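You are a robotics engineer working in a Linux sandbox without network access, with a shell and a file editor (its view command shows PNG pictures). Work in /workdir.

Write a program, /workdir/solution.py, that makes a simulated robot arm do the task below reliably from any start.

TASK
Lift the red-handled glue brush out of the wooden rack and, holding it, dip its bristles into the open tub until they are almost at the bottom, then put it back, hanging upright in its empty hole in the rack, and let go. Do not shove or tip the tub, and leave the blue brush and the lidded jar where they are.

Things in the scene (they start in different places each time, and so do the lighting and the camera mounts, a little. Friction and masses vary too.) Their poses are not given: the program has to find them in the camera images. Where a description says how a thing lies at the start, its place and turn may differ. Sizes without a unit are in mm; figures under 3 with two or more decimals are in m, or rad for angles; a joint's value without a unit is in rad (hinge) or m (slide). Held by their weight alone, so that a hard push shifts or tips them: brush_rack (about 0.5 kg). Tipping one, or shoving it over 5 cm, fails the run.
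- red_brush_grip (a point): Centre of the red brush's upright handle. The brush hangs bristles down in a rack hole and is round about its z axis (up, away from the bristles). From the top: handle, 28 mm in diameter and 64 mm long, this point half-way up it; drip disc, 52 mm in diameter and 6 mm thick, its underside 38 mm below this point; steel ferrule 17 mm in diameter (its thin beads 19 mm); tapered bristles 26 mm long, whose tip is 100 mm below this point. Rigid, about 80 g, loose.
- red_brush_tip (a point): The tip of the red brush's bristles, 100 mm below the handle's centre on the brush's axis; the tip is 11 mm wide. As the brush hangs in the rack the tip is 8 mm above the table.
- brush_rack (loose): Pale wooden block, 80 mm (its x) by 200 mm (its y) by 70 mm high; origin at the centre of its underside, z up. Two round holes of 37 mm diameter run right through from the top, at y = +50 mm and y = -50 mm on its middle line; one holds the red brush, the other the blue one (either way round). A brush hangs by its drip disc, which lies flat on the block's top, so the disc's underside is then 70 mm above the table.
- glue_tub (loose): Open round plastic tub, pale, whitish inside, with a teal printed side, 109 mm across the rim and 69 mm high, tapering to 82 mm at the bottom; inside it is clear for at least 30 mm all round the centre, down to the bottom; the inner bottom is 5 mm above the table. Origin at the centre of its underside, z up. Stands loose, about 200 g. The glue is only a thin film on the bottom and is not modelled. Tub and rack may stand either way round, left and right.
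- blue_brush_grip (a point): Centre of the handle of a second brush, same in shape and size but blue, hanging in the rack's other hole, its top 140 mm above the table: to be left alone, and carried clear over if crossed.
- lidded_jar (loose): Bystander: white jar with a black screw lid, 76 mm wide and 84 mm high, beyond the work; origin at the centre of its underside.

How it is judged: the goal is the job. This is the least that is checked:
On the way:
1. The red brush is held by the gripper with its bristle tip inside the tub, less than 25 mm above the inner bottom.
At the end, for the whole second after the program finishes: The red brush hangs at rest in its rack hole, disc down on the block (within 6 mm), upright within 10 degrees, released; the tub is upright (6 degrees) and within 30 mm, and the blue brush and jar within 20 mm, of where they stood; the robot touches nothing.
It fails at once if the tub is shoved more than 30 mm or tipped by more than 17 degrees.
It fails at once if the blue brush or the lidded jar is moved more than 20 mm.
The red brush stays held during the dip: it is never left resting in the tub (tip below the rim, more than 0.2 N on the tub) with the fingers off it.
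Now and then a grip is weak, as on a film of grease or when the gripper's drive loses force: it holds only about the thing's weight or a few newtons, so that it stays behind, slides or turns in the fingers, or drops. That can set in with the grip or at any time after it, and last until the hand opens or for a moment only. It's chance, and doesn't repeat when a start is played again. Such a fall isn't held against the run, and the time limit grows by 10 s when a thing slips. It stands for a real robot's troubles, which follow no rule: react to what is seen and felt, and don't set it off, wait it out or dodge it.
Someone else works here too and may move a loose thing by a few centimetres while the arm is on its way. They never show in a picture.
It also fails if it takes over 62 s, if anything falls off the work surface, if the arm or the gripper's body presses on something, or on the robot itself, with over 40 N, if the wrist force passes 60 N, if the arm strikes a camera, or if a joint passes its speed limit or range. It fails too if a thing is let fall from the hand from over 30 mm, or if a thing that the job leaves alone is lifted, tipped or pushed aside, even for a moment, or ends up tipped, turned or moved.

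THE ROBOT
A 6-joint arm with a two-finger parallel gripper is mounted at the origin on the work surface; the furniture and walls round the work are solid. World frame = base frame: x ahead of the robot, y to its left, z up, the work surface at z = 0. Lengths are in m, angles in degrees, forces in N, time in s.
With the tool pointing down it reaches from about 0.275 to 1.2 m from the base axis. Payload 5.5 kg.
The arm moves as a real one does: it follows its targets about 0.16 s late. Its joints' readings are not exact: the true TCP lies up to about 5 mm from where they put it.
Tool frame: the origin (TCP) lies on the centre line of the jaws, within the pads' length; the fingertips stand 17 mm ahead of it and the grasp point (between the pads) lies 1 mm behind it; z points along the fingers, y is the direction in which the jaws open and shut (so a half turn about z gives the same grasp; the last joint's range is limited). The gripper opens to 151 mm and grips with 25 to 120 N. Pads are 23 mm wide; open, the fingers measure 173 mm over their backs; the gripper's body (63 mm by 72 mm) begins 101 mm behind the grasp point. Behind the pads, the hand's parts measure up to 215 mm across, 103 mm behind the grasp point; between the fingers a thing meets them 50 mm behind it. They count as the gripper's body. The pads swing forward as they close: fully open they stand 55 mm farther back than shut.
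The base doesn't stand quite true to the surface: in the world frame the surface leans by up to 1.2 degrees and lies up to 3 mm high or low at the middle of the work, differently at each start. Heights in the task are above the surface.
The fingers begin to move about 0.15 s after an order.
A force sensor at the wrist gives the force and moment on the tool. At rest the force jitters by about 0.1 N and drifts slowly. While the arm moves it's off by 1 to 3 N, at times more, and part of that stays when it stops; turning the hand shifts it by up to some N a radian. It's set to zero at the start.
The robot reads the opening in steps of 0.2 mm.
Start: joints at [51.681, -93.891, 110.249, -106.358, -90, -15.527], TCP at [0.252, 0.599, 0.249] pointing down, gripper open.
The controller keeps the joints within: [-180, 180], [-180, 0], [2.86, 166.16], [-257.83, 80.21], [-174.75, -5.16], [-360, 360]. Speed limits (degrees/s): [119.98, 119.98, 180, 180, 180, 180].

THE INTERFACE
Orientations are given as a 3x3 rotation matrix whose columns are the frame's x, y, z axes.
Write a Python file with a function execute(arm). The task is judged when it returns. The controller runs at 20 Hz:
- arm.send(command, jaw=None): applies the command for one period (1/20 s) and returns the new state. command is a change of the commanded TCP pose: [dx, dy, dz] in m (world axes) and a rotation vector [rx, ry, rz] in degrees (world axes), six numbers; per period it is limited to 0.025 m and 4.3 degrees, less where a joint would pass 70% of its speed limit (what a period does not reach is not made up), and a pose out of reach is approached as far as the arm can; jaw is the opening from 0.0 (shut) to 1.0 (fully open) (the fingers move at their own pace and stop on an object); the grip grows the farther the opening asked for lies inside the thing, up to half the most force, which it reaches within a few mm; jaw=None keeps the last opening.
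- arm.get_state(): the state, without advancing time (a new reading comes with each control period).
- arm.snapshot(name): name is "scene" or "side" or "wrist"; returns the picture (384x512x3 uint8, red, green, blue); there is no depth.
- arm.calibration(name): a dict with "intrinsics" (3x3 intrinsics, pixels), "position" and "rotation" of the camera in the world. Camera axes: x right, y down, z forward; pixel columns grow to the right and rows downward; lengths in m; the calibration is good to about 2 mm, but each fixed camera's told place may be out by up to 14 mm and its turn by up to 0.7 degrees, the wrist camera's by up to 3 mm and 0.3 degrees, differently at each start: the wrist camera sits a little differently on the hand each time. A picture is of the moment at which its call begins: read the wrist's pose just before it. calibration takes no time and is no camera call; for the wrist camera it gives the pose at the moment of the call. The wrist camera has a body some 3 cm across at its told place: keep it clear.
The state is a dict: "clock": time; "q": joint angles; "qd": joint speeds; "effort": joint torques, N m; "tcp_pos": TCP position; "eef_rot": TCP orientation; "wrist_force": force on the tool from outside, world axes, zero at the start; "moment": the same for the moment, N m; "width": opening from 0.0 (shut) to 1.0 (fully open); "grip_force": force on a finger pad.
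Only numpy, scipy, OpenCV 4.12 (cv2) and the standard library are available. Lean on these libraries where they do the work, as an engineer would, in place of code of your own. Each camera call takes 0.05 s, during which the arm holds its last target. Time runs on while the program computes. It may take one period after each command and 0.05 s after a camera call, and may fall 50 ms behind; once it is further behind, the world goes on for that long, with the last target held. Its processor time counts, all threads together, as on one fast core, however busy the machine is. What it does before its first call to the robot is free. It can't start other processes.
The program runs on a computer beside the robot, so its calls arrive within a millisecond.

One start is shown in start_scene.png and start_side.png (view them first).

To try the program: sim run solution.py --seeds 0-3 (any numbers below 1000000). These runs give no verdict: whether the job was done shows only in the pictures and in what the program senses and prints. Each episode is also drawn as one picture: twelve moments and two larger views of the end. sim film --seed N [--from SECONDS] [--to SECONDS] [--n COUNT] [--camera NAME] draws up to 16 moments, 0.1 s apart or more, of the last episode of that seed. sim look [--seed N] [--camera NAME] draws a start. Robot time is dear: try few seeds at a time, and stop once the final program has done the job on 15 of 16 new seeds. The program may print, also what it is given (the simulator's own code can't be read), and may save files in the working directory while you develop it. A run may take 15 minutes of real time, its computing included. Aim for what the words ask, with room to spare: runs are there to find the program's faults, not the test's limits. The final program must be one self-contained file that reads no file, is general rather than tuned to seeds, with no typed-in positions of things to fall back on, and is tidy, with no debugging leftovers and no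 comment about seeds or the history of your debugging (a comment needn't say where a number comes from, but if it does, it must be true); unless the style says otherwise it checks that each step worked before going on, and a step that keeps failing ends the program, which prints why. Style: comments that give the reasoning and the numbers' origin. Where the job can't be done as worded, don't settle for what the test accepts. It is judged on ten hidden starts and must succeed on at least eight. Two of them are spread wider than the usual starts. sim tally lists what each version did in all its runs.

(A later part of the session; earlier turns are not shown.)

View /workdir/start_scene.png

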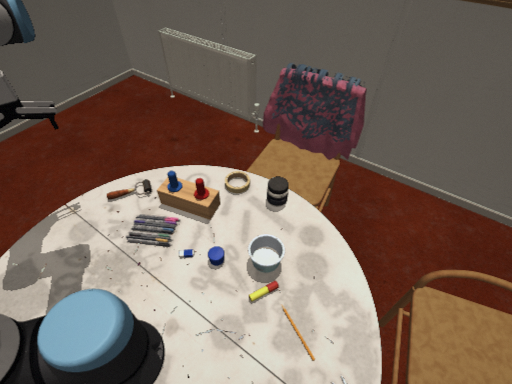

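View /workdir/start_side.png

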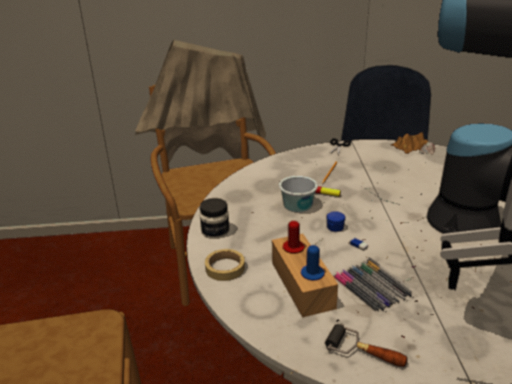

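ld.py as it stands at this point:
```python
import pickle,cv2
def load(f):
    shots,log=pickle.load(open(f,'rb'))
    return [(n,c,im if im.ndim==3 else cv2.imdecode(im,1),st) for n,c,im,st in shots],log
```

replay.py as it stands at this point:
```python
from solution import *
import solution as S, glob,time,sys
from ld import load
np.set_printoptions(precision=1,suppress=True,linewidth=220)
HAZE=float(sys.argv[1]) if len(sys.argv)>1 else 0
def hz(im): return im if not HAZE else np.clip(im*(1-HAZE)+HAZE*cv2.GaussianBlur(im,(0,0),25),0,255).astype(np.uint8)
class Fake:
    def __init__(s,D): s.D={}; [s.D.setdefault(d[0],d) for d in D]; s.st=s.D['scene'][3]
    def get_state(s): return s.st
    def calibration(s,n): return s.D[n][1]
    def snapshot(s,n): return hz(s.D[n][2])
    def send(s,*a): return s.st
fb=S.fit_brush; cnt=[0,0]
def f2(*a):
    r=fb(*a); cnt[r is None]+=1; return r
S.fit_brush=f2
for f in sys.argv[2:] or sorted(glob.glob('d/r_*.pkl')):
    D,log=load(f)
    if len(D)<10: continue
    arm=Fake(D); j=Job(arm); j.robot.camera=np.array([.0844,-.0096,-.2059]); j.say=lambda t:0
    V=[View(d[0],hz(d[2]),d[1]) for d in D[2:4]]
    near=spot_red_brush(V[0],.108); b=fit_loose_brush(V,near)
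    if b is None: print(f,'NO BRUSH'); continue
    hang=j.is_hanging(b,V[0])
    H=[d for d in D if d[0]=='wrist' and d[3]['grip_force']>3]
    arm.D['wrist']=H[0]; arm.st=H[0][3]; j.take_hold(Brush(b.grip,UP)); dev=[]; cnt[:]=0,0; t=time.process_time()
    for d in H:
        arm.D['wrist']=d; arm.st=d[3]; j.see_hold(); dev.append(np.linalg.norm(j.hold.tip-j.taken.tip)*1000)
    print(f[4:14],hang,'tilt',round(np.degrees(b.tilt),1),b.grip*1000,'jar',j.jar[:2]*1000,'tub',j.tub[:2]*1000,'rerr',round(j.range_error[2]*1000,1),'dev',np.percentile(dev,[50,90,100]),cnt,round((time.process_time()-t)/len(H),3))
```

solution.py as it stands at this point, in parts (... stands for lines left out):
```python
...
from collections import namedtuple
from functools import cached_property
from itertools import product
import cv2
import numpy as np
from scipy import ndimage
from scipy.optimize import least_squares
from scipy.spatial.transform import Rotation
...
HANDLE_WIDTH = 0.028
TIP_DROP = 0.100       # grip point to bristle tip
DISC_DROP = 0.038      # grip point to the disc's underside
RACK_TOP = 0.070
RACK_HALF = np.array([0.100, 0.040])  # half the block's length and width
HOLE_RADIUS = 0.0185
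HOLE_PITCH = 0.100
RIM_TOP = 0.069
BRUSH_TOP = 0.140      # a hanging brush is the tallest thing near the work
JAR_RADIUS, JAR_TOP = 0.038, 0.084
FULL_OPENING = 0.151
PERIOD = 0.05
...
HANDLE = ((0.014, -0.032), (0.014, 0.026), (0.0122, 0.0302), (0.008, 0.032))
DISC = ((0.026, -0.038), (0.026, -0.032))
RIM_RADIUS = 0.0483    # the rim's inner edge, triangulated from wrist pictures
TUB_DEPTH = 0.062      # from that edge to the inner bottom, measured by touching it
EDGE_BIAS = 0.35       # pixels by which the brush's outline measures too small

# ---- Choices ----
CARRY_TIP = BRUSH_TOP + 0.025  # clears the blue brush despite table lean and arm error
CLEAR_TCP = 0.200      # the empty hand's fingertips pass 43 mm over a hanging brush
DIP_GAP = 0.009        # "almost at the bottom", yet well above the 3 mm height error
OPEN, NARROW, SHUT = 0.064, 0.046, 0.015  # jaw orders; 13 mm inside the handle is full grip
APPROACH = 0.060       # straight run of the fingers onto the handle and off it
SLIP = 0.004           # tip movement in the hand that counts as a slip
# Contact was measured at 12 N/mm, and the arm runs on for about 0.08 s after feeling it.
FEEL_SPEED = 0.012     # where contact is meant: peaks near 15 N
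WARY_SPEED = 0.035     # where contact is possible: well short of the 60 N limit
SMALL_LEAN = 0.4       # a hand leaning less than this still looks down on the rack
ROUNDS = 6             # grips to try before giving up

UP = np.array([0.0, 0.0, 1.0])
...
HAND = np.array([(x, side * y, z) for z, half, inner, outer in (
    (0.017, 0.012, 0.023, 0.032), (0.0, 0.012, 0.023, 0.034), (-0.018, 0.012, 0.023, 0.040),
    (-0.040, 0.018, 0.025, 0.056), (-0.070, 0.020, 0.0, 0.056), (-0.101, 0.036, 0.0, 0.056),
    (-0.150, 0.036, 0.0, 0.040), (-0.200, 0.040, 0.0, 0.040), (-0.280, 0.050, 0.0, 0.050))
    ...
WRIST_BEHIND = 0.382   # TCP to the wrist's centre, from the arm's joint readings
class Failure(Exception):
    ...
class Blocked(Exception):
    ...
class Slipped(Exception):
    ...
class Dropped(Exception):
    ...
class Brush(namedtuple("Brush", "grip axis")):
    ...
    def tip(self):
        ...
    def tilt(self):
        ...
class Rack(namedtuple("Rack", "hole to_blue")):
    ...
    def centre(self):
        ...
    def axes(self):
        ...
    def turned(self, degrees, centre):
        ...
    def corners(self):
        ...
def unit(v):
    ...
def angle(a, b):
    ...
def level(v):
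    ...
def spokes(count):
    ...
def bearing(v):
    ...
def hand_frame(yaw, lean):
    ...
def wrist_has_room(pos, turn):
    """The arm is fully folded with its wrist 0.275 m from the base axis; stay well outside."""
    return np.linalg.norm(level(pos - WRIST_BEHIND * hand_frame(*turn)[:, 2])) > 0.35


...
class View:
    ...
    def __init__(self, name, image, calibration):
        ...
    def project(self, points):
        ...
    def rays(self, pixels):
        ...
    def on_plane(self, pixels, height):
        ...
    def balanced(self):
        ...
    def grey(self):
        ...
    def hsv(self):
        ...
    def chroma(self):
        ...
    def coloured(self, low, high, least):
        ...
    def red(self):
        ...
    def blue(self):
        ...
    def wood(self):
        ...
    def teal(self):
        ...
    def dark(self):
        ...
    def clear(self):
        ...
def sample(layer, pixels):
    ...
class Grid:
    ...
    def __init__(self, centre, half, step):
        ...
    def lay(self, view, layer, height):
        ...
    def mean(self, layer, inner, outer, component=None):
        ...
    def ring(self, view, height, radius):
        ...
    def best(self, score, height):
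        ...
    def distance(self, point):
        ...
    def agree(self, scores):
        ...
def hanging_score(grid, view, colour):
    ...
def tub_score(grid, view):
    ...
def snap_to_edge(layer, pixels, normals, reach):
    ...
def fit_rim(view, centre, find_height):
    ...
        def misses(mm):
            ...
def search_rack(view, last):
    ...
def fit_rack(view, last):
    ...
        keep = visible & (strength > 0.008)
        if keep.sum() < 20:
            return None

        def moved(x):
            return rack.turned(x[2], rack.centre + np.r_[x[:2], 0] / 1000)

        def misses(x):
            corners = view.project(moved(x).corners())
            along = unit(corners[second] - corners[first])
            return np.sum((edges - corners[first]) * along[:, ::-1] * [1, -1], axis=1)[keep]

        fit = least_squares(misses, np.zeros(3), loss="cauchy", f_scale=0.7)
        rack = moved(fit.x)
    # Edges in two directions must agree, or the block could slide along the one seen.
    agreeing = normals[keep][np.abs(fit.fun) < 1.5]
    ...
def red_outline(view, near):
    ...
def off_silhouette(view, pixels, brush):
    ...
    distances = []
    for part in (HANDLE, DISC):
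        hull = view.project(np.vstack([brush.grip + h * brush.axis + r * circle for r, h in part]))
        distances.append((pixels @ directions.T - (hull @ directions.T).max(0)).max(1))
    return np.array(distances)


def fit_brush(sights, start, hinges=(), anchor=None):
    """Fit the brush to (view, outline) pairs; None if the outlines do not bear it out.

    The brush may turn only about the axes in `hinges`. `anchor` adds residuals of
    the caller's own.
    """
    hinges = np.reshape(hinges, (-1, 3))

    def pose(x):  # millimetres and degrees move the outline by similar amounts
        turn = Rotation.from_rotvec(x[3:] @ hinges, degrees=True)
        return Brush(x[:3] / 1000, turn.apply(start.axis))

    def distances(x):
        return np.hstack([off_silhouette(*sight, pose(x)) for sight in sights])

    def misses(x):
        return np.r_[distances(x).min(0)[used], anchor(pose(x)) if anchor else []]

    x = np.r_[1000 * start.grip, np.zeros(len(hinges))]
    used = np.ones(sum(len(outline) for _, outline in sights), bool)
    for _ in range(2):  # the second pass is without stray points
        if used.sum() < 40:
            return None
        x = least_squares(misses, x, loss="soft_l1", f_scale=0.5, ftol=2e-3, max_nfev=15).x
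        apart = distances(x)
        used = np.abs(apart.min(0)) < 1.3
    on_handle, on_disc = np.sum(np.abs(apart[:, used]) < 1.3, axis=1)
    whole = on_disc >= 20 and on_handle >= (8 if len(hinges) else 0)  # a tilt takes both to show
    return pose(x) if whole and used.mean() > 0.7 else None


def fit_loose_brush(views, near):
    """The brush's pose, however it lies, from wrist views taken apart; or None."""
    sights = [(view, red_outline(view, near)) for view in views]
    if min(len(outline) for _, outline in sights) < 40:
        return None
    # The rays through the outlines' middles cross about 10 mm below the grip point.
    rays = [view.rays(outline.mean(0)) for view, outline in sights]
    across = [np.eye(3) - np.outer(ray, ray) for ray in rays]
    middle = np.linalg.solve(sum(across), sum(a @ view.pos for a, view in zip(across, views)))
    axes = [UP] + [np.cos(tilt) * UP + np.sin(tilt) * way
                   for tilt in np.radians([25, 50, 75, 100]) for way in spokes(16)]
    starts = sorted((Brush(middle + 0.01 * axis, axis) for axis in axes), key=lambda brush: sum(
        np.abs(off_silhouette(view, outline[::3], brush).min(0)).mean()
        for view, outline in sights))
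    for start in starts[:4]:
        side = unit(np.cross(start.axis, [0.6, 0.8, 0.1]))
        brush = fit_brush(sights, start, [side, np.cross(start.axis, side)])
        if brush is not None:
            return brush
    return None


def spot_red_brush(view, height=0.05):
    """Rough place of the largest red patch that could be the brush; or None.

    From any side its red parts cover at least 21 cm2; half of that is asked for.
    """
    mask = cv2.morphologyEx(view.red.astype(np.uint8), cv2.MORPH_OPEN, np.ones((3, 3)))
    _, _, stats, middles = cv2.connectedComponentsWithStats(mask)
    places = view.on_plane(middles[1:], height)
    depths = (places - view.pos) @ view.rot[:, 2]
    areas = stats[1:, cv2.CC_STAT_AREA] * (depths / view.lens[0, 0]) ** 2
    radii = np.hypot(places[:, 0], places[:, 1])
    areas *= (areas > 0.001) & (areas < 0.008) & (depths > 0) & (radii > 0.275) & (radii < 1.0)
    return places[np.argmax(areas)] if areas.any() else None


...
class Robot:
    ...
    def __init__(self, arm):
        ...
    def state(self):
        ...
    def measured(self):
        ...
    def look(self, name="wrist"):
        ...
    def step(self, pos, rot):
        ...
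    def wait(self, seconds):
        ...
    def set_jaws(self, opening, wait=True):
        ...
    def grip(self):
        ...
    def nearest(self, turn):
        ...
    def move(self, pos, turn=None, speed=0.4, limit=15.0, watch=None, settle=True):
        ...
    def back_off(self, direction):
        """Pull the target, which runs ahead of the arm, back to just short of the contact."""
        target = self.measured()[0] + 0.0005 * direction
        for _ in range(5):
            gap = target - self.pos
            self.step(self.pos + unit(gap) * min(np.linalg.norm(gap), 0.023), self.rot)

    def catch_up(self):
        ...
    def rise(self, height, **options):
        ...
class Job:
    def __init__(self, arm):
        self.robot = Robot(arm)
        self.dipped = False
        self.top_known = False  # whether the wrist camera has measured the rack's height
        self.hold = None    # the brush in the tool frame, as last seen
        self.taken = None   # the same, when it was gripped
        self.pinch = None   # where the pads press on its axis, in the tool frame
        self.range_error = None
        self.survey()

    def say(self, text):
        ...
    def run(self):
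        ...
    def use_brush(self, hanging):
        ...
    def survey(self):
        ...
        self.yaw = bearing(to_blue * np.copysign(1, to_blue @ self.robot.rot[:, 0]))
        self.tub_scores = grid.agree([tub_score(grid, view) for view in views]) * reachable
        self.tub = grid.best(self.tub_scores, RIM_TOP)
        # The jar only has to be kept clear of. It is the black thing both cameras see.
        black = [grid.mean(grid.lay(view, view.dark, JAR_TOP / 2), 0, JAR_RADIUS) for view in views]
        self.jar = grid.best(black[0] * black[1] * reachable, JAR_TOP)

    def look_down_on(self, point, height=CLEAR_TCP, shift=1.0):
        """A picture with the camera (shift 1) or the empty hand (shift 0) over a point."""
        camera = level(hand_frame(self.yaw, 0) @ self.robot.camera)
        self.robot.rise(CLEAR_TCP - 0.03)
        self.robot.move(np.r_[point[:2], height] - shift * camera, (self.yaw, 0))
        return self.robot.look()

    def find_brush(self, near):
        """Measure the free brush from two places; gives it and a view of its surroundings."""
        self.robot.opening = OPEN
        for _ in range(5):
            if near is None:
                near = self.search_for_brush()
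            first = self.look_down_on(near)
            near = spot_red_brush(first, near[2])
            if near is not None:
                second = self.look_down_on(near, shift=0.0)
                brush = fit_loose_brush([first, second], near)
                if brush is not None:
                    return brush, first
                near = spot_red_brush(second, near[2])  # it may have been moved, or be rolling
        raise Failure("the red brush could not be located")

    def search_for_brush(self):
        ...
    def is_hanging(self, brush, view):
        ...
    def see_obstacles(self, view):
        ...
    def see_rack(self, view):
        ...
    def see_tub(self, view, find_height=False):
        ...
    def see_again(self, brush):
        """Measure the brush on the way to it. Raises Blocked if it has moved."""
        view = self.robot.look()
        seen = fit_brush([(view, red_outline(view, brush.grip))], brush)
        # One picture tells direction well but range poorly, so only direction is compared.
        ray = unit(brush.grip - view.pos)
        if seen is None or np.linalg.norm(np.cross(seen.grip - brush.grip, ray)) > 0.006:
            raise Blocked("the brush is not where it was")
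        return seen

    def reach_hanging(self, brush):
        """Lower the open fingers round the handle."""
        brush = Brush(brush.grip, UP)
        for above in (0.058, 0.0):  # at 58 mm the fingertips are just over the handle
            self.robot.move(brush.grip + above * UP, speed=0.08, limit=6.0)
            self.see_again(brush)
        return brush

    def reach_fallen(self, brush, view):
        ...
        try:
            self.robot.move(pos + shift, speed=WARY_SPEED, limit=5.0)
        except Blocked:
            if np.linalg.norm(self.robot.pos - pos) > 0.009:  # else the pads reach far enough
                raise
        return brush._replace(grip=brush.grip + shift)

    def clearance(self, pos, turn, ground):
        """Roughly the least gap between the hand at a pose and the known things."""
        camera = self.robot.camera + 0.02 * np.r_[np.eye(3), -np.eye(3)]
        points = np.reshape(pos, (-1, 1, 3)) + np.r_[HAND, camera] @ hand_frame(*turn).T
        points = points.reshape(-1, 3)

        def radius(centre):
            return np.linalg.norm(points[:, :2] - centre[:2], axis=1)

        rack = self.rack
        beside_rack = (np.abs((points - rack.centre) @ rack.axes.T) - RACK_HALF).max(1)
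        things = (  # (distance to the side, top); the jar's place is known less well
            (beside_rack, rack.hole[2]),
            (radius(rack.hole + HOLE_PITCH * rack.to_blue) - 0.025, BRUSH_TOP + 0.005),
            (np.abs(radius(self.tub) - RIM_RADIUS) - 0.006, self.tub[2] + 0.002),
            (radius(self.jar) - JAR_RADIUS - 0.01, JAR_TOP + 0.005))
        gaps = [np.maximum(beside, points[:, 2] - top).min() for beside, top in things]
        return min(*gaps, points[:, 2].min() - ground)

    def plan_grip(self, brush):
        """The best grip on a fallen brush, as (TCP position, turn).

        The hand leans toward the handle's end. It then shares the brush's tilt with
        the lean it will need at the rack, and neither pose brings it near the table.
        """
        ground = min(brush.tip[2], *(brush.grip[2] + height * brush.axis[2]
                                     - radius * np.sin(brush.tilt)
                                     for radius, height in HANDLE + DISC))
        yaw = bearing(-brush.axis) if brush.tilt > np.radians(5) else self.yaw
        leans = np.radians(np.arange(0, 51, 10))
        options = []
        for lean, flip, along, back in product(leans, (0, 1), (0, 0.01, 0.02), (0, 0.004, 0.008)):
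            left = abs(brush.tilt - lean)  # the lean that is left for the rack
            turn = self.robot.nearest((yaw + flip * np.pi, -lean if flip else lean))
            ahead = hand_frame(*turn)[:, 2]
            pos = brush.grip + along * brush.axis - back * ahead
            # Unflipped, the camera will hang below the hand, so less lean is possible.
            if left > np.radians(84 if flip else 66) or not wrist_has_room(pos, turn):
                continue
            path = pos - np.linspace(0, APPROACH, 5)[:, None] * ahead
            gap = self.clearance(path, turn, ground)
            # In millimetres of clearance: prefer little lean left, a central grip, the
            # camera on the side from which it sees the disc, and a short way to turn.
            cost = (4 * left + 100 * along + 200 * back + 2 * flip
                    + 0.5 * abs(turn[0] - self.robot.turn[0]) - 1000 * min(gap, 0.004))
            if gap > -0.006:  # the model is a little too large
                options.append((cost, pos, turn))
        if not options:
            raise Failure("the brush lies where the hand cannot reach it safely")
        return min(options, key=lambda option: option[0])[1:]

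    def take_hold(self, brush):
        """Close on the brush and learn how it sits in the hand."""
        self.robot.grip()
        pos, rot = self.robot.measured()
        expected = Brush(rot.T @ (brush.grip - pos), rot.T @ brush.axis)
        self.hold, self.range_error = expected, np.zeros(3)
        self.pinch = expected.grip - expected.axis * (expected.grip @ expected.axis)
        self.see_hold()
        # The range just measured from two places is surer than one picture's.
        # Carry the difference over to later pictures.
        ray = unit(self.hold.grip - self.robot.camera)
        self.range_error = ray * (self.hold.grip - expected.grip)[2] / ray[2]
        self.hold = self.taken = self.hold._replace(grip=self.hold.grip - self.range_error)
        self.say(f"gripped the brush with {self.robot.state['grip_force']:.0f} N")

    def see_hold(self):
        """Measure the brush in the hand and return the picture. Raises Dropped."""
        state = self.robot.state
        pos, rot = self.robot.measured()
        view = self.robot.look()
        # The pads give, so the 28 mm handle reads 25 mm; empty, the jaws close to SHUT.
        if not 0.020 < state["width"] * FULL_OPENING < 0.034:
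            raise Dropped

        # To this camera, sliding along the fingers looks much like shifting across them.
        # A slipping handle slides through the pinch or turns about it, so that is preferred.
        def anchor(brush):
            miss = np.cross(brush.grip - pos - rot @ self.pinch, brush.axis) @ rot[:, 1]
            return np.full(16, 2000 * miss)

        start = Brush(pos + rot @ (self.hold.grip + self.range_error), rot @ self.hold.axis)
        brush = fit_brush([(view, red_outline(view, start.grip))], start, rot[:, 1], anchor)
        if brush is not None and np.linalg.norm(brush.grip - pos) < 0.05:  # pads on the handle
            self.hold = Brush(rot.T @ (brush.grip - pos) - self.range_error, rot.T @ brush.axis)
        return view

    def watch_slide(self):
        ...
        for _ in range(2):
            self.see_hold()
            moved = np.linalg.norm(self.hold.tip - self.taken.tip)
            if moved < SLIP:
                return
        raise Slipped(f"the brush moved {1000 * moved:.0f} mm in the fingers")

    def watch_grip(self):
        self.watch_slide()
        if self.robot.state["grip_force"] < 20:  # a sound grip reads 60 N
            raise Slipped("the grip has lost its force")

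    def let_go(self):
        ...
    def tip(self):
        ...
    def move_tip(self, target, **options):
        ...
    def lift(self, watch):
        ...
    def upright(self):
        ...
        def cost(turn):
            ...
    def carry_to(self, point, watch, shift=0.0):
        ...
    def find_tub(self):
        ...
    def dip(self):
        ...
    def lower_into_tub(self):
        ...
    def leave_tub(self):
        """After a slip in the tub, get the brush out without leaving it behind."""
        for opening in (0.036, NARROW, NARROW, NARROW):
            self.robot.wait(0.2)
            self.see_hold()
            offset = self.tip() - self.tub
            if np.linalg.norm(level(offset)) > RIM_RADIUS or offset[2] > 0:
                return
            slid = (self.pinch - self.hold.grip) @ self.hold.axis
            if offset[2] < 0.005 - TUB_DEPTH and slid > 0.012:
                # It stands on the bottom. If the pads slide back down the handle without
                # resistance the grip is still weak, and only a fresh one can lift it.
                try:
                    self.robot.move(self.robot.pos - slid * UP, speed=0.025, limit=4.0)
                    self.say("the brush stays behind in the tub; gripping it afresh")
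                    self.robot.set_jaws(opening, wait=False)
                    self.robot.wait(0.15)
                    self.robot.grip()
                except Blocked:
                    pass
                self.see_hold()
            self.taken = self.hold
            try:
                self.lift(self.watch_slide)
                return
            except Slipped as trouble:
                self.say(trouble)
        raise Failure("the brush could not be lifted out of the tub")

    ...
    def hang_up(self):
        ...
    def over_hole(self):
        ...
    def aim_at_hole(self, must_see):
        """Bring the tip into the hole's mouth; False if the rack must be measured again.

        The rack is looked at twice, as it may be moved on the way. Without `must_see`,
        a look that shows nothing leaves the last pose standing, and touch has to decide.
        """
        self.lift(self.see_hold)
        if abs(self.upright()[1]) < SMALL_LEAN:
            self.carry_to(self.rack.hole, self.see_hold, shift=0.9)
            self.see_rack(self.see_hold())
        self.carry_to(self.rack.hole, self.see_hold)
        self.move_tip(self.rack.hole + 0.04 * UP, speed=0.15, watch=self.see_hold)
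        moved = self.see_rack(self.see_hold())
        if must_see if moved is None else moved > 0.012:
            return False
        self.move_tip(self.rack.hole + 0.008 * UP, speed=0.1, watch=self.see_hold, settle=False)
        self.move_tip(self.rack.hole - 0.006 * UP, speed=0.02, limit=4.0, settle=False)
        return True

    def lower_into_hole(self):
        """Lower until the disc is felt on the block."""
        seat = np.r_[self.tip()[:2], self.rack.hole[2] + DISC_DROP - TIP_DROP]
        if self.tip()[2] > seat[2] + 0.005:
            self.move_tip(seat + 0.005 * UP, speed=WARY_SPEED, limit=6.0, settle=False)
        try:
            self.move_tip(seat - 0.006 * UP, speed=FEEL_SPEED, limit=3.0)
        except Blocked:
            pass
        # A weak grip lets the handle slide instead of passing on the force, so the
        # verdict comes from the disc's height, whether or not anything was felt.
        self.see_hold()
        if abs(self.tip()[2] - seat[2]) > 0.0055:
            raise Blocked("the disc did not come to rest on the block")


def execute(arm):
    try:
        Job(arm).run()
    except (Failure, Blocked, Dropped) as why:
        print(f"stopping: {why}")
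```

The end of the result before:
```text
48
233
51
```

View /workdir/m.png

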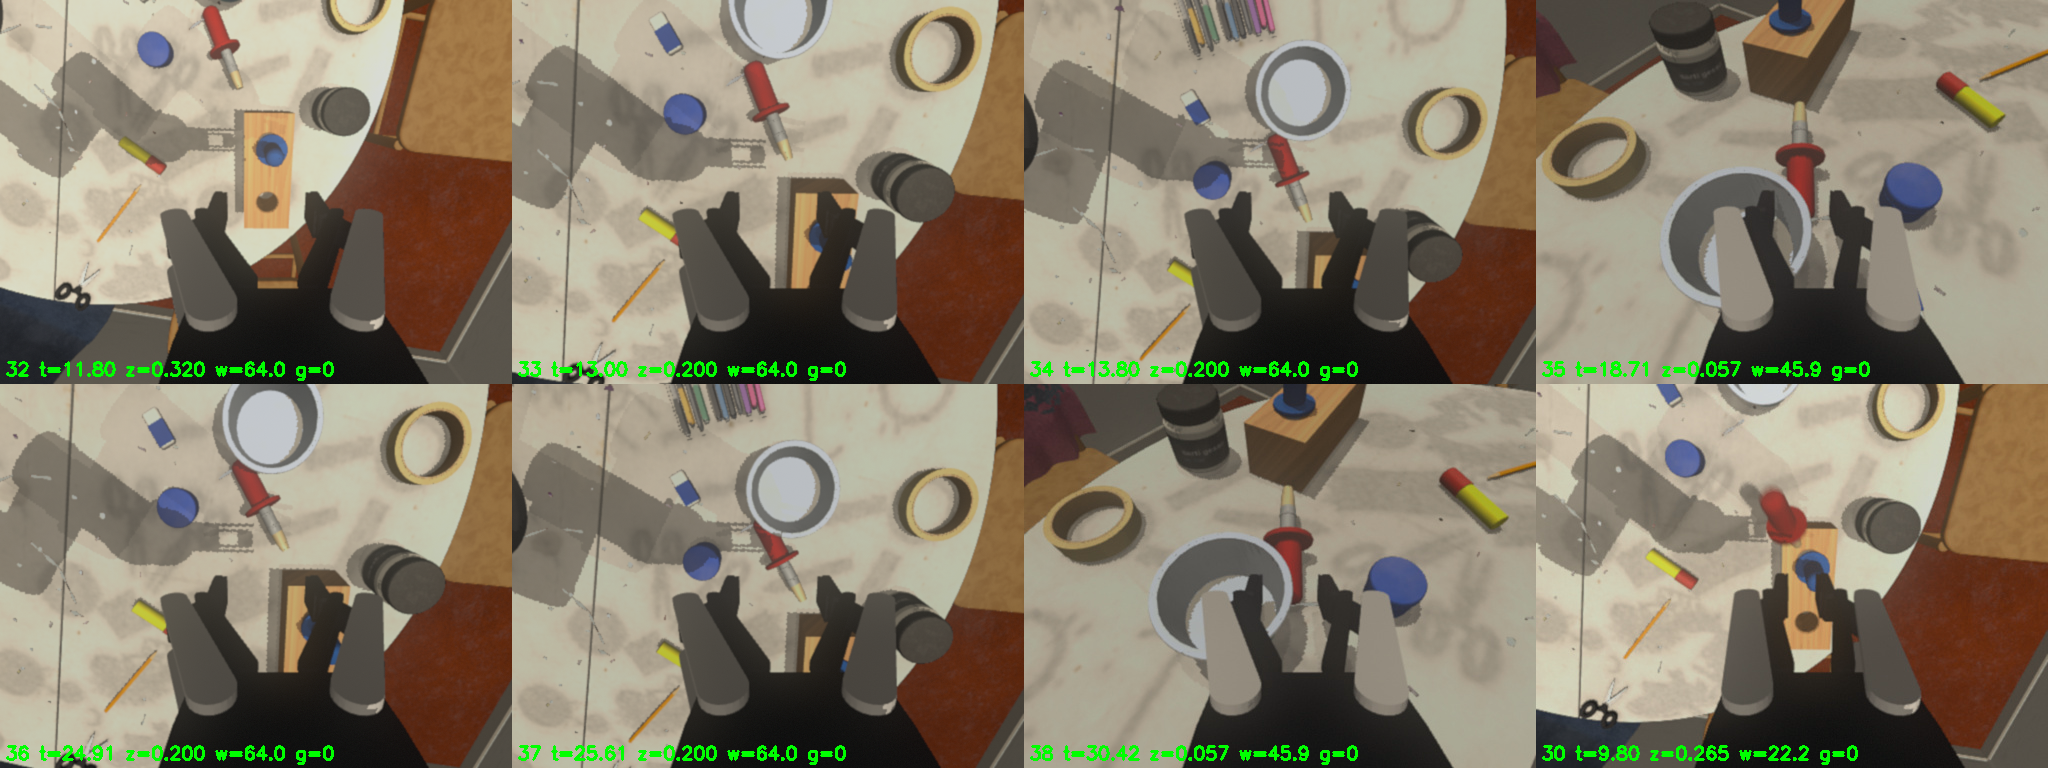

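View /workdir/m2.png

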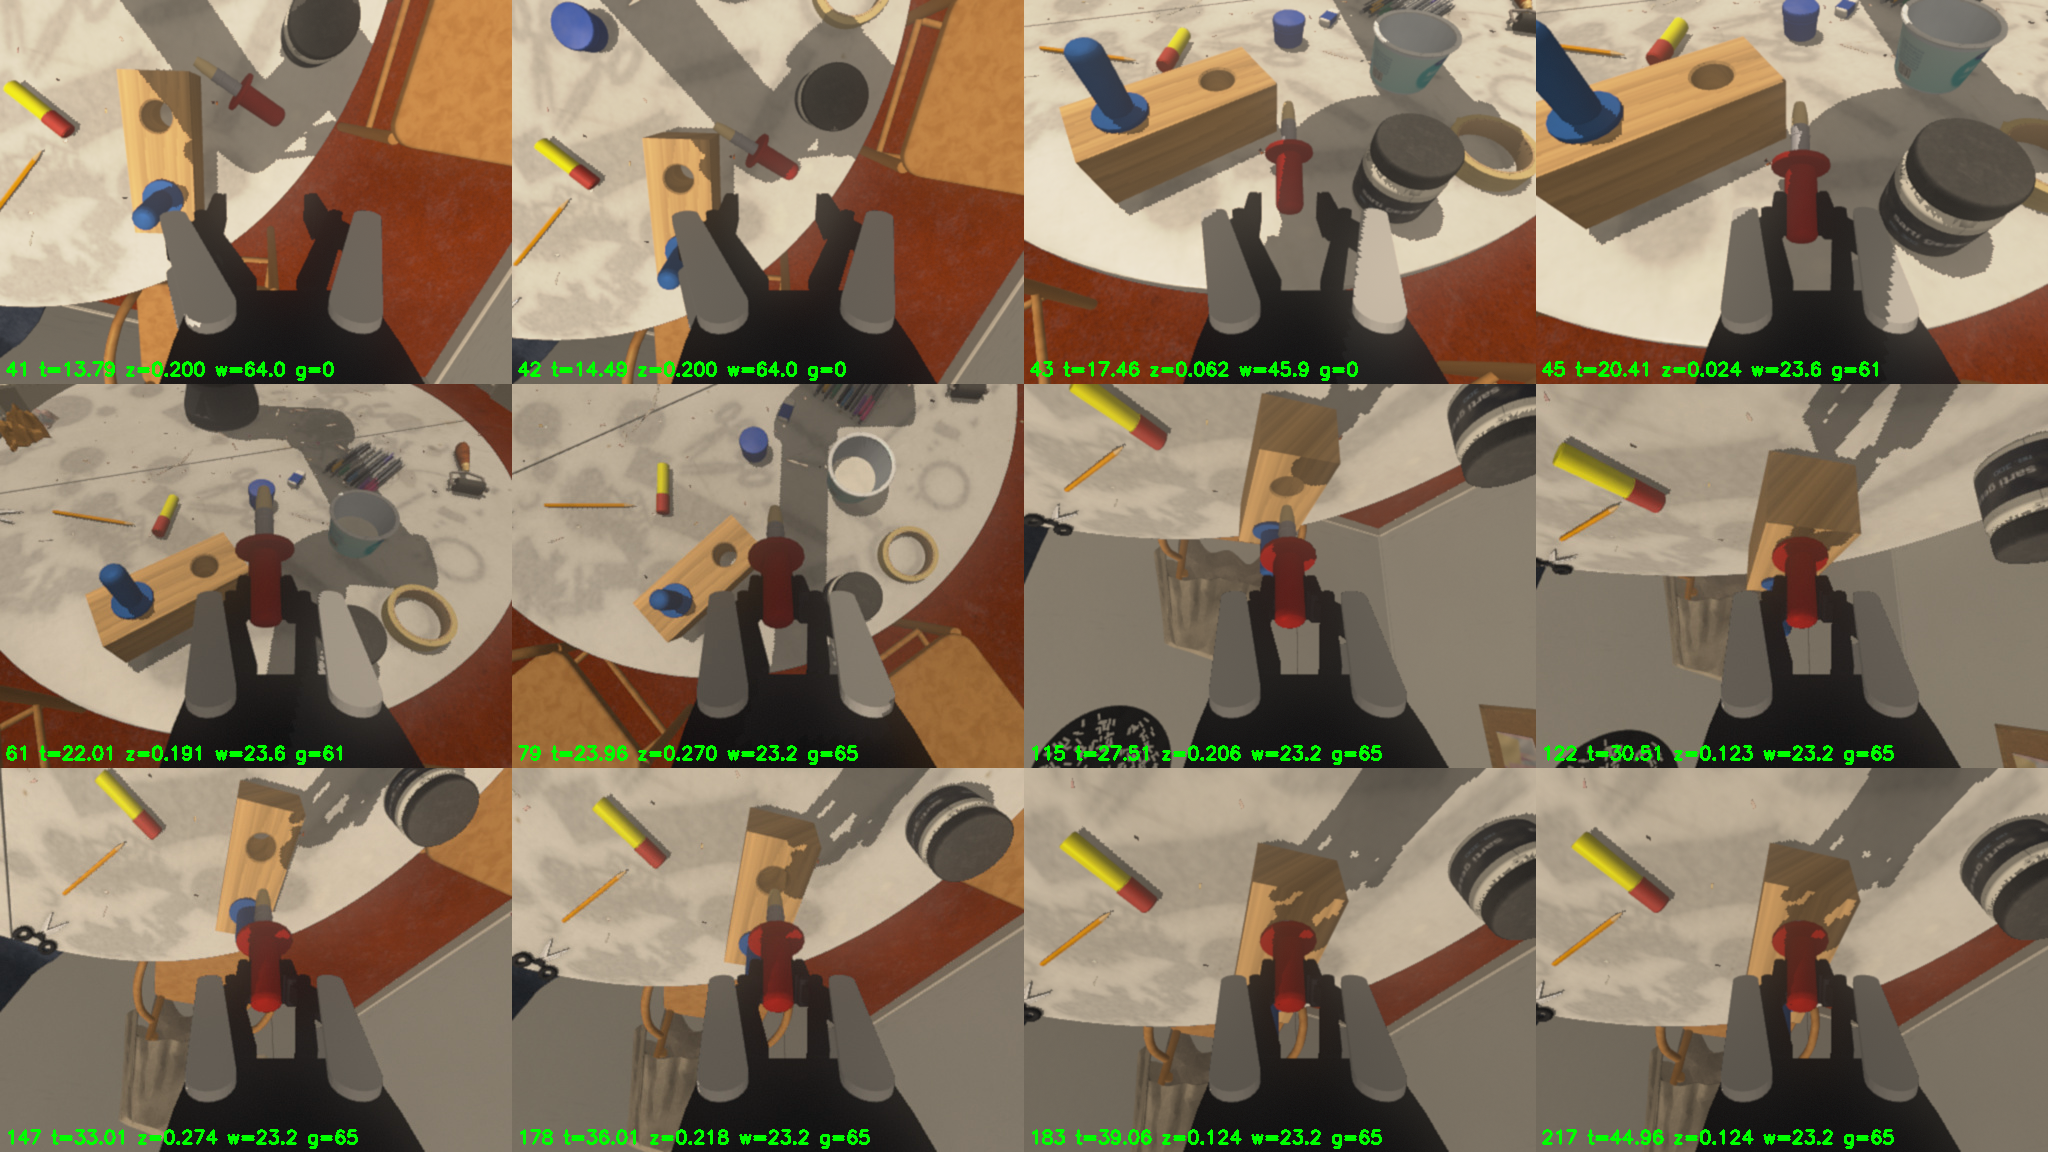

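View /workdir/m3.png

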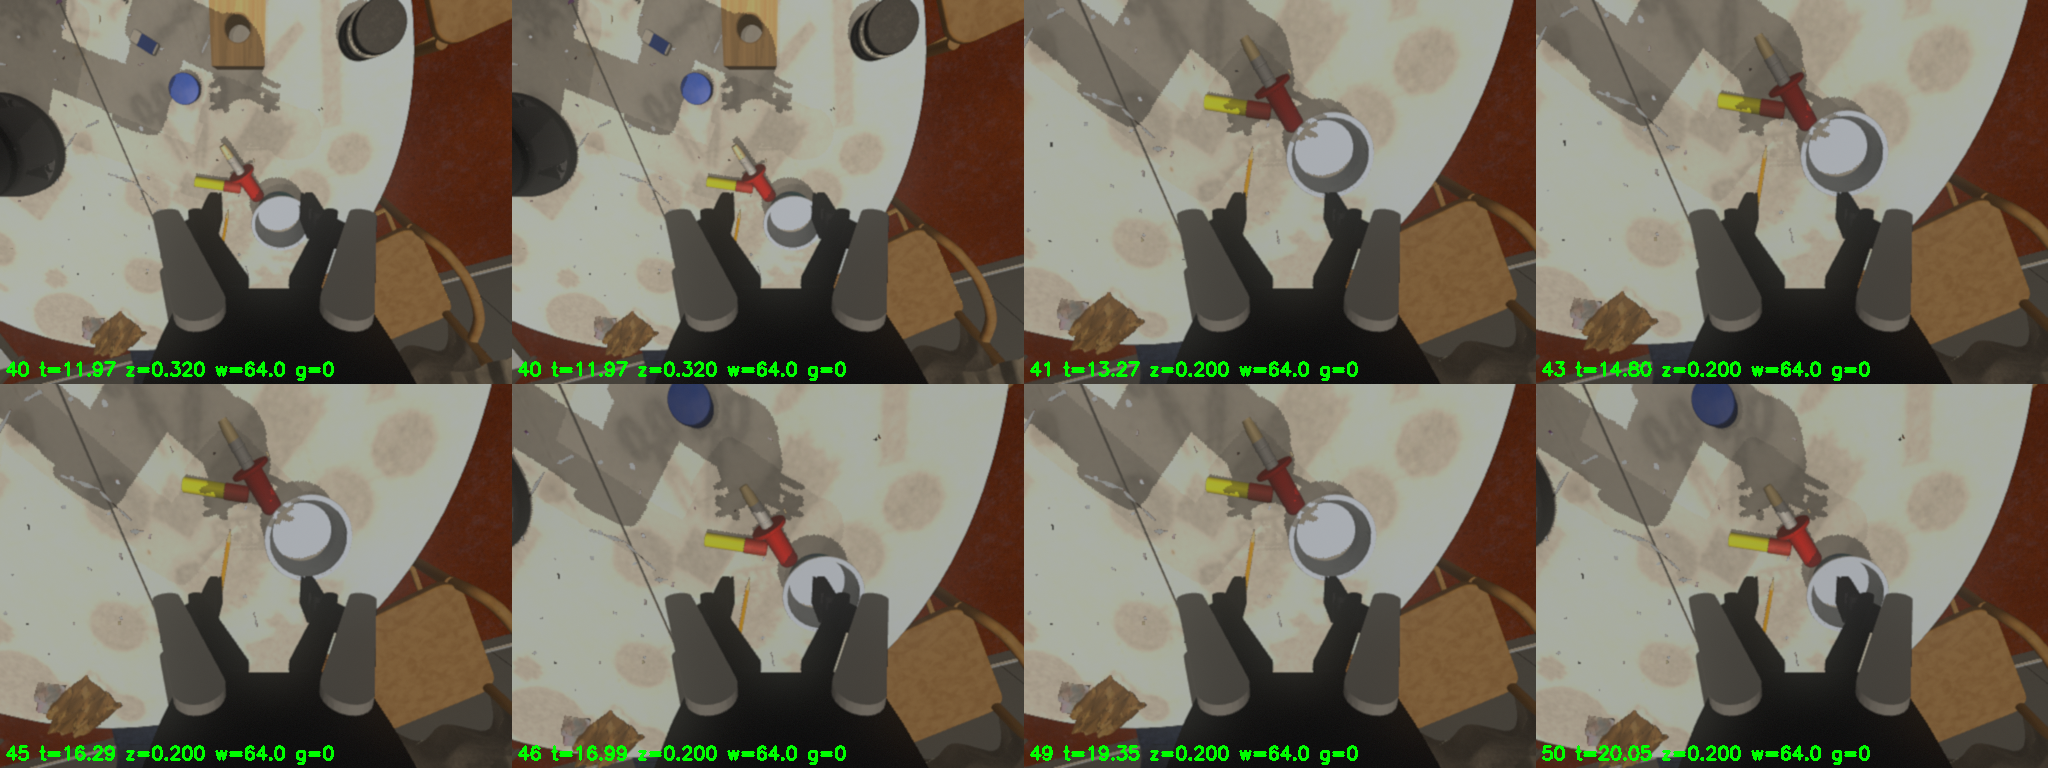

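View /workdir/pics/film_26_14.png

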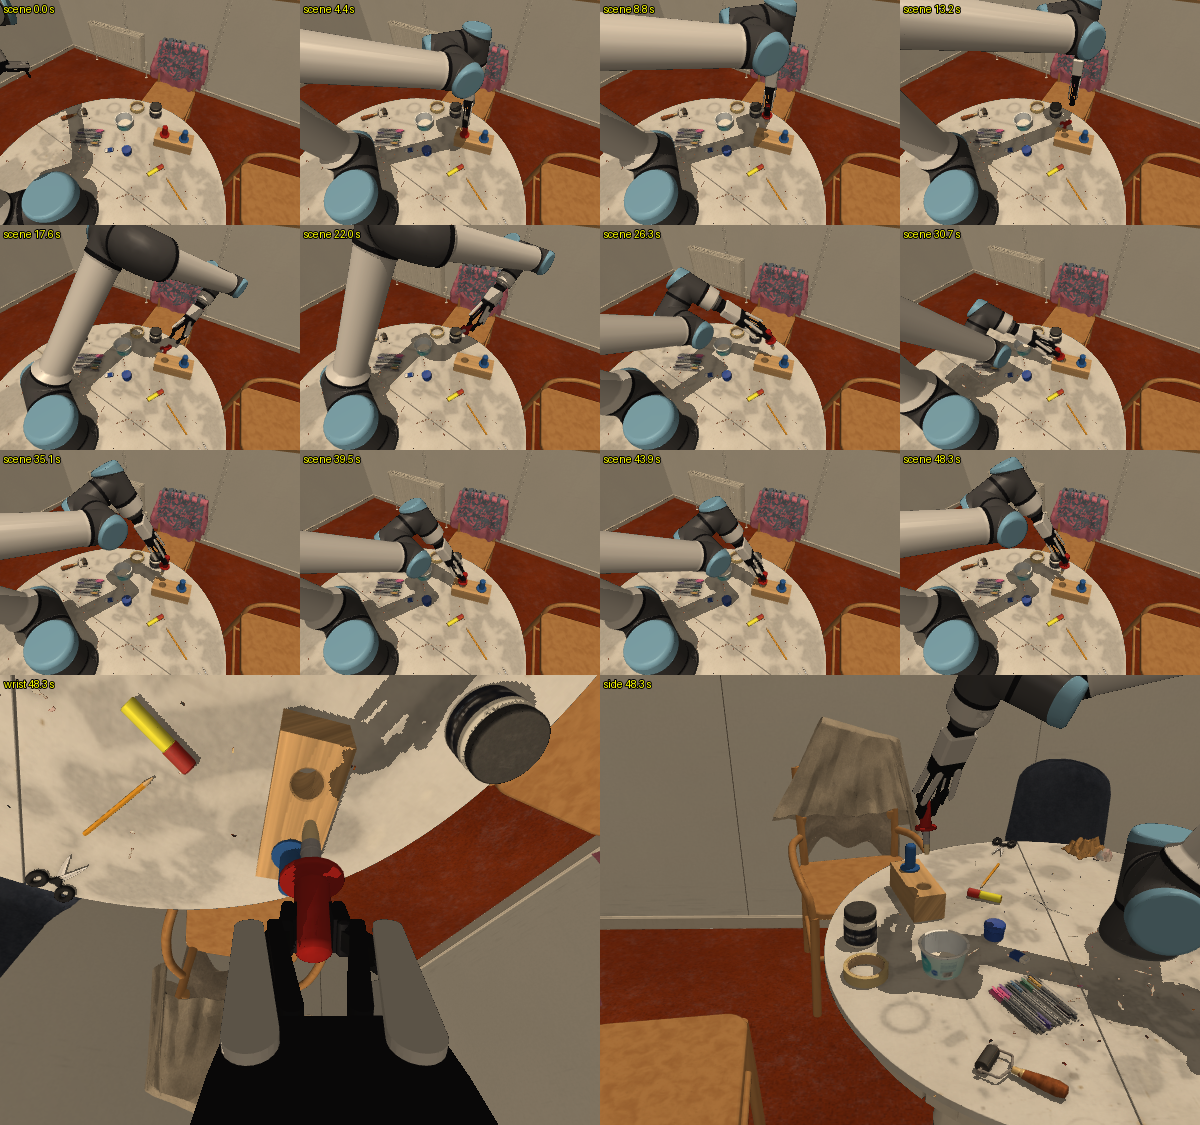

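```bash
cd /workdir; cat > t6.py <<'E'
from solution import *
from ld import load
np.set_printoptions(precision=1,suppress=True,linewidth=220)
D,log=load('d/r_7361559968.pkl'); b=Brush(np.array([.6323,-.1088,.0186]),np.array([.9381,-.2987,-.1752])); h=None
for n,c,im,st in D[44:125:3]:
    p,R=st['tcp_pos'],st['eef_rot']; v=View(n,im,c)
    if h is None: h=Brush(R.T@(b.grip-p),R.T@b.axis)
    s=Brush(p+R@h.grip,R@h.axis); r=fit_brush([(v,red_outline(v,s.grip))],s,R[:,1])
    if r: h=Brush(R.T@(r.grip-p),R.T@r.axis)
    print(round(st['clock'],2),r is not None,h.grip*1000,round(np.degrees(np.arctan2(h.axis[0],-h.axis[2])),1),'lean',round(np.degrees(np.arccos(-R[2,2]))),p*1000,st['wrist_force'],round(st['width']*151,1),round(st['grip_force']))
E
python3 t6.py
```

```text
20.31 True [-1.5  0.1 13.6] -52.3 lean 50 [ 639.  -108.3   24. ] [0.5 0.1 4.4] 23.6 61
20.61 True [-1.5 -0.  13.6] -52.0 lean 50 [ 638.8 -108.2   30.4] [ 0.7 -0.4 -1.2] 23.6 61
20.91 True [-1.5  0.1 13.7] -51.9 lean 50 [ 639.  -108.3   62.1] [ 0.8 -0.3 -1.4] 23.6 61
21.21 True [-1.6  0.2 14.1] -51.9 lean 50 [ 639.  -108.3   97.2] [-0.2  0.9 -0.9] 23.6 61
21.51 True [-1.6  0.2 14. ] -52.0 lean 50 [ 639.  -108.3  132.3] [ 0.6 -0.6 -1.1] 23.6 61
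21.81 True [-1.6  0.2 13.8] -52.2 lean 50 [ 639.  -108.3  167.5] [ 1.2  1.  -0.9] 23.6 61
22.11 True [-1.6  0.1 14. ] -52.1 lean 50 [ 639.  -108.3  202.6] [ 0.7 -0.1 -0.7] 23.6 61
22.41 True [-1.6  0.1 14.1] -52.3 lean 50 [ 639.  -108.3  237.8] [-0.2  0.5 -0.2] 23.6 61
22.86 True [-1.6  0.  14. ] -52.0 lean 50 [ 639.  -108.3  269.2] [-0.   0.4 -0.9] 23.6 61
23.16 True [-4.2  0.1 16.3] -41.3 lean 49 [ 637.9 -108.5  269.4] [ 1.3  0.5 -0.4] 26.7 8
23.46 True [-5.   0.2 18. ] -38.6 lean 42 [ 628.7 -111.2  269.5] [-0.2  0.4  0.1] 23.2 65
23.76 True [-4.9  0.2 17.9] -38.2 lean 31 [ 615.7 -115.   269.7] [0.9 0.6 0.1] 23.2 65
24.06 True [-4.9  0.3 17.9] -37.6 lean 20 [ 602.5 -118.8  269.7] [ 0.8  0.7 -0.9] 23.2 65
24.36 True [-4.8  0.2 17.9] -37.9 lean 10 [ 589.3 -122.5  269.6] [-0.1  0.3 -0.1] 23.2 65
24.66 True [-4.9  0.1 18.3] -37.7 lean 1 [ 576.1 -126.3  269.5] [ 0.6 -0.1 -0.8] 23.2 65
24.96 True [-4.8  0.  18.3] -37.5 lean 12 [ 562.9 -130.1  269.3] [ 0.6  0.6 -1.1] 23.2 65
25.26 True [-4.7  0.1 17.8] -37.4 lean 22 [ 549.8 -134.   269. ] [ 0.1  0.9 -2.1] 23.2 65
25.56 True [-4.5  0.2 17.1] -37.8 lean 33 [ 536.7 -137.9  268.8] [-0.9 -0.4 -2.5] 23.2 65
25.86 True [-4.6  0.1 17.5] -38.0 lean 44 [ 523.7 -141.9  268.7] [-0.5  0.2 -1.1] 23.2 65
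26.16 True [-4.9  0.1 18. ] -38.0 lean 52 [ 513.3 -144.5  268.8] [-0.3  0.9 -1.2] 23.2 65
26.46 True [-4.8  0.1 17.8] -37.9 lean 53 [ 510.1 -142.5  265.5] [-0.4 -0.6 -0.6] 23.2 65
26.76 True [-4.9  0.1 17.9] -38.1 lean 53 [ 501.6 -126.5  239.8] [-0.7 -0.4 -1.1] 23.2 65
27.06 True [-4.9  0.1 17.9] -38.2 lean 53 [ 492.4 -109.2  212.2] [ 0.3 -0.2 -2.4] 23.2 65
27.36 True [-4.7 -0.  17.6] -37.8 lean 53 [ 490.4 -105.4  206.3] [ 0.7  0.  -1.2] 23.2 65
27.61 True [-4.7 -0.  17.6] -37.8 lean 53 [ 490.5 -105.3  205.2] [ 0.7 -0.  -0.6] 23.2 65
27.91 True [-4.8 -0.  17.7] -37.7 lean 53 [ 492.  -105.3  187.9] [-0.3  0.7 -1.8] 23.2 65
30.51 True [-4.5 -0.1 17.1] -38.2 lean 53 [ 493.4 -105.5  122.5] [ 0.6 -0.5 -1.7] 23.2 65
```

```bash
cd /workdir; python3 - <<'E'
exec(open('ed.py').read())
rep('''def fit_brush(sights, start, hinges=(), anchor=None):
    """Fit the brush to (view, outline) pairs; None if the outlines do not bear it out.

    The brush may turn only about the axes in `hinges`. `anchor` adds residuals of
    the caller's own.
    """''','''def fit_brush(sights, start, hinges=(), share=0.7):
    """Fit the brush to (view, outline) pairs; None if it explains less than `share` of them.

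    The brush may turn only about the axes in `hinges`.
    """''')
rep('''    def misses(x):
        return np.r_[distances(x).min(0)[used], anchor(pose(x)) if anchor else []]

''','')
rep('''    for _ in range(2):  # the second pass is without stray points
        if used.sum() < 40:
            return None
        x = least_squares(misses, x, loss="soft_l1", f_scale=0.5, ftol=2e-3, max_nfev=15).x
        apart = distances(x)
        used = np.abs(apart.min(0)) < 1.3
''','''    for stray in (3.0, 1.3):  # pixels; the second pass is without the stray points
        if used.sum() < 40:
            return None
        x = least_squares(lambda x: distances(x).min(0)[used], x,
                          loss="cauchy", f_scale=stray / 2, ftol=2e-3, max_nfev=15).x
        apart = distances(x)
        used = np.abs(apart.min(0)) < stray
''')
rep("used.mean() > 0.7","used.mean() > share")
cut("    starts = sorted(","def spot_red_brush",'''
    def misfit(brush, cap):
        return sum(np.minimum(np.abs(off_silhouette(view, outline[::2], brush).min(0)), cap).mean()
                   for view, outline in sights)

    starts = sorted((Brush(middle + 0.01 * axis, axis) for axis in axes),
                    key=lambda brush: misfit(brush, 8))
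    fits = []
    for start in starts[:6]:
        side = unit(np.cross(start.axis, [0.6, 0.8, 0.1]))
        # A fallen brush may be partly hidden, or touch another red thing.
        brush = fit_brush(sights, start, [side, np.cross(start.axis, side)], share=0.55)
        if brush is not None:
            fits.append((misfit(brush, 2), brush))
            if fits[-1][0] < 0.5 * len(sights):  # within half a pixel: no need to try more
                break
    return min(fits, key=lambda fit: fit[0])[1] if fits else None


''')
rep("seen = fit_brush([(view, red_outline(view, brush.grip))], brush)","seen = fit_brush([(view, red_outline(view, brush.grip))], brush, share=0.5)")
rep("        self.pinch = None   # where the pads press on its axis, in the tool frame\n","")
rep("        self.hold, self.range_error = expected, np.zeros(3)\n        self.pinch = expected.grip - expected.axis * (expected.grip @ expected.axis)\n","        self.hold, self.taken, self.range_error = expected, None, np.zeros(3)\n")
cut("\n        # To this camera, sliding","    def watch_grip",'''
        def in_world(hold):
            return Brush(pos + rot @ (hold.grip + self.range_error), rot @ hold.axis)

        def ends(brush):
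            return view.project(brush.grip + np.outer([-0.035, 0.03], brush.axis))

        start = in_world(self.hold)
        brush = fit_brush([(view, red_outline(view, start.grip))], start, rot[:, 1])
        if brush is None or np.linalg.norm(brush.grip - pos) > 0.05:  # off the pads: a misfit
            return view
        # One picture's range is a few millimetres out, but its directions are exact. So
        # the pose learnt when gripping stands until the handle's ends move in the picture.
        if self.taken and np.abs(ends(brush) - ends(in_world(self.taken))).max() < SLIP:
            self.hold = self.taken
        else:
            self.hold = Brush(rot.T @ (brush.grip - pos) - self.range_error, rot.T @ brush.axis)
        return view

    def watch_slide(self):
        """Raises Slipped if two pictures running show the brush moved in the fingers."""
        for _ in range(2):
            self.see_hold()
            if self.hold is self.taken:
                return
        moved = np.linalg.norm(self.hold.tip - self.taken.tip)
        raise Slipped(f"the brush moved {1000 * moved:.0f} mm in the fingers")

''')
rep("SLIP = 0.004           # tip movement in the hand that counts as a slip","SLIP = 2.5             # pixels that count as a slip: about 4 mm of slide, 3 degrees of turn")
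rep("slid = (self.pinch - self.hold.grip) @ self.hold.axis","slid = -self.hold.grip @ self.hold.axis")
rep("self.robot.move(self.robot.pos - slid * UP, speed=0.025, limit=4.0)","down = -slid * self.robot.rot @ self.hold.axis\n                    self.robot.move(self.robot.pos + down, speed=0.025, limit=4.0)")
rep('''        if must_see if moved is None else moved > 0.012:
            return False
        self.move_tip(self.rack.hole + 0.008 * UP, speed=0.1, watch=self.see_hold, settle=False)
        self.move_tip(self.rack.hole - 0.006 * UP, speed=0.02, limit=4.0, settle=False)
''','''        if must_see if moved is None else moved > 0.012:
            return False
        if angle(self.robot.rot @ self.hold.axis, UP) > np.radians(6):  # it turned on the way
            return False
        self.move_tip(self.rack.hole + 0.010 * UP, speed=0.08, watch=self.see_hold, settle=False)
        self.move_tip(self.rack.hole - 0.006 * UP, speed=0.02, limit=4.0, settle=False)
''')
cut("    def lower_into_hole","def execute",'''    def lower_into_hole(self):
        """Lower until the disc is felt on the block."""
        seat = np.r_[self.tip()[:2], self.rack.hole[2] + DISC_DROP - TIP_DROP]
        try:
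            if self.tip()[2] > seat[2] + 0.005:
                self.move_tip(seat + 0.005 * UP, speed=WARY_SPEED, limit=6.0, settle=False)
            self.move_tip(seat - 0.012 * UP, speed=FEEL_SPEED, limit=3.0)
        except Blocked:
            pass
        # A weak grip lets the handle slide instead of passing on the force, so the verdict
        # comes from where the disc stopped. After a slip that is known to about 8 mm.
        self.see_hold()
        if abs(self.tip()[2] - seat[2]) > 0.010:
            raise Blocked("the disc did not come to rest on the block")


''')
rep("def clearance(self, pos, turn, ground):","def clearance(self, pos, turn, ground, into_tub=False):")
rep("        things = (  #","        beside_tub = radius(self.tub) - RIM_RADIUS\n        things = (  #")
rep("(np.abs(radius(self.tub) - RIM_RADIUS) - 0.006, self.tub[2] + 0.002)","((np.abs(beside_tub) if into_tub else beside_tub) - 0.006, self.tub[2] + 0.002)")
rep("gap = self.clearance(path, turn, ground)","gap = self.clearance(path, turn, ground, in_tub)")
rep("        leans = np.radians(np.arange(0, 51, 10))\n        options = []\n        for lean, flip, along, back in product(leans, (0, 1), (0, 0.01, 0.02), (0, 0.004, 0.008)):","        in_tub = np.linalg.norm(level(brush.tip - self.tub)) < RIM_RADIUS\n        options = []\n        for lean, flip, along, back in product(np.radians([0, 10, 18, 26, 36, 46]), (0, 1),\n                                               (-0.008, 0, 0.01, 0.02), (0, 0.004, 0.008)):")
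rep("100 * along + 200 * back","100 * abs(along) + 200 * back")
rep("if gap > -0.006:  # the model is a little too large","if gap > -0.004:  # the model is a little too large")
rep("np.linspace(0, APPROACH, 5)","np.linspace(0, APPROACH, 7)")
rep('''    """The arm is fully folded with its wrist 0.275 m from the base axis; stay well outside."""
    return np.linalg.norm(level(pos - WRIST_BEHIND * hand_frame(*turn)[:, 2])) > 0.35''','''    """Can the arm take this pose with ease?

    It is fully folded with its wrist 0.275 m from the base axis. And a hand near level
    must point back at the base: sideways the fifth joint nears its limit, and outward
    the forearm would come down to the table.
    """
    ahead = hand_frame(*turn)[:, 2]
    wrist = level(pos - WRIST_BEHIND * ahead)
    steep = abs(turn[1]) < np.radians(60)
    return np.linalg.norm(wrist) > 0.35 and (steep or ahead @ unit(wrist) < -0.6)''')
rep('''    def look_down_on(self, point, height=CLEAR_TCP, shift=1.0):''','''    def look_down_on(self, point, height=CLEAR_TCP, shift=1.0, swing=0.0):''')
rep("camera = level(hand_frame(self.yaw, 0) @ self.robot.camera)","turn = self.yaw + swing, 0.0\n        camera = level(hand_frame(*turn) @ self.robot.camera)")
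rep("shift * camera, (self.yaw, 0))","shift * camera, turn)")
rep('''        for _ in range(5):
            if near is None:''','''        for swing in (0.0, 0.0, 0.9, -0.9, 0.0):  # other sides, if something hides the brush
            if near is None:''')
rep("first = self.look_down_on(near)","first = self.look_down_on(near, swing=swing)")
rep("self.look_down_on(near, shift=0.0)","self.look_down_on(near, shift=0.0, swing=swing)")
rep("self.robot.move(brush.grip + above * UP, speed=0.08, limit=6.0)","self.robot.move(brush.grip + above * UP, (self.yaw, 0.0), speed=0.08, limit=6.0)")
save()
E
sed -i 's/dev.append(np.linalg.norm(j.hold.tip-j.taken.tip)\*1000)/dev.append(np.linalg.norm(j.hold.tip-j.taken.tip)*1000)/; s/def f2(\*a):/def f2(*a,**k):/; s/r=fb(\*a);/r=fb(*a,**k);/' replay.py
python3 replay.py 0 d/r_4[89]* d/r_59* d/r_6* ; cat > t7.py <<'E'
from solution import *
from ld import load
import time
np.set_printoptions(precision=3,suppress=True,linewidth=220)
for f,ks in [('d/r_7269717118.pkl',(41,43,45)),('d/r_7025034349.pkl',(33,36)),('d/r_7361559968.pkl',(41,))]:
    D,_=load(f)
    for k in ks:
        V=[View(d[0],d[2],d[1]) for d in D[k:k+2]]; t=time.process_time(); print(fit_loose_brush(V,spot_red_brush(V[0])),round(time.process_time()-t,2))
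E
python3 t7.py; sed -i 's/^SLIP = 2.5/SLIP = 1.2/' solution.py; python3 replay.py 0 d/r_4[89]* d/r_59* d/r_6* | cut -c1-10,100-; sed -i 's/^SLIP = 1.2/SLIP = 2.5/' solution.py
```

```text
4892297576 True tilt 0.3 [505.2  76.3 111.3] jar [654. -72.] tub [ 525. -138.] rerr -3.6 dev [0. 0. 0.] [39, 0] 0.035
4907683885 True tilt 0.6 [501.4 156.  109. ] jar [534.  24.] tub [594. -81.] rerr -2.0 dev [0. 0. 0.] [40, 0] 0.022
5926686526 True tilt 0.3 [517.4 -19.5 111.5] jar [633.   9.] tub [ 444. -138.] rerr -3.5 dev [0. 0. 0.] [131, 0] 0.025
5929358440 True tilt 0.3 [ 565.7 -190.9  108.6] jar [651. -72.] tub [531. 273.] rerr -2.1 dev [0. 0. 0.] [161, 0] 0.02
5939562912 True tilt 0.7 [493.4  32.8 109.4] jar [633. -21.] tub [513. 174.] rerr -1.5 dev [0. 0. 0.] [130, 0] 0.02
6051621089 True tilt 0.6 [475.9  12.  107.7] jar [639. -30.] tub [ 471. -108.] rerr -3.9 dev [0. 0. 0.] [129, 0] 0.019
6092125739 True tilt 0.9 [ 582.9 -212.   110. ] jar [678. -24.] tub [450. 153.] rerr -1.4 dev [0. 0. 0.] [90, 0] 0.02
6122317745 True tilt 0.6 [515.5 211.7 107. ] jar [621. -36.] tub [ 450. -276.] rerr -2.5 dev [ 0.   0.  11.9] [206, 0] 0.021
6133320330 True tilt 0.3 [457.1 131.5 100.5] jar [642. -21.] tub [ 423. -153.] rerr -3.1 dev [0. 0. 0.] [147, 1] 0.032
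6164086303 True tilt 1.2 [543.7 -28.5 109.7] jar [651. -60.] tub [450.  93.] rerr -3.3 dev [0. 0. 0.] [134, 0] 0.029
Brush(grip=array([ 0.398, -0.218,  0.011]), axis=array([ 0.219, -0.954, -0.204])) 0.68
None 0.66
Brush(grip=array([ 0.398, -0.218,  0.011]), axis=array([ 0.215, -0.956, -0.198])) 0.38
Brush(grip=array([0.444, 0.04 , 0.019]), axis=array([-0.552,  0.812, -0.192])) 0.07
Brush(grip=array([0.441, 0.038, 0.019]), axis=array([-0.642,  0.744, -0.185])) 0.23
Brush(grip=array([ 0.632, -0.109,  0.019]), axis=array([ 0.939, -0.299, -0.171])) 0.07
4892297576.  6.8] [39, 0] 0.029
4907683885.] [40, 0] 0.026
5926686526 0.] [131, 0] 0.025
5929358440. 0.] [161, 0] 0.022
5939562912 2.8] [130, 0] 0.02
6051621089.  4.4] [129, 0] 0.023
6092125739. 0.] [90, 0] 0.022
6122317745 0.  11.9] [206, 0] 0.02
6133320330 0.] [147, 1] 0.019
6164086303.] [134, 0] 0.021
```

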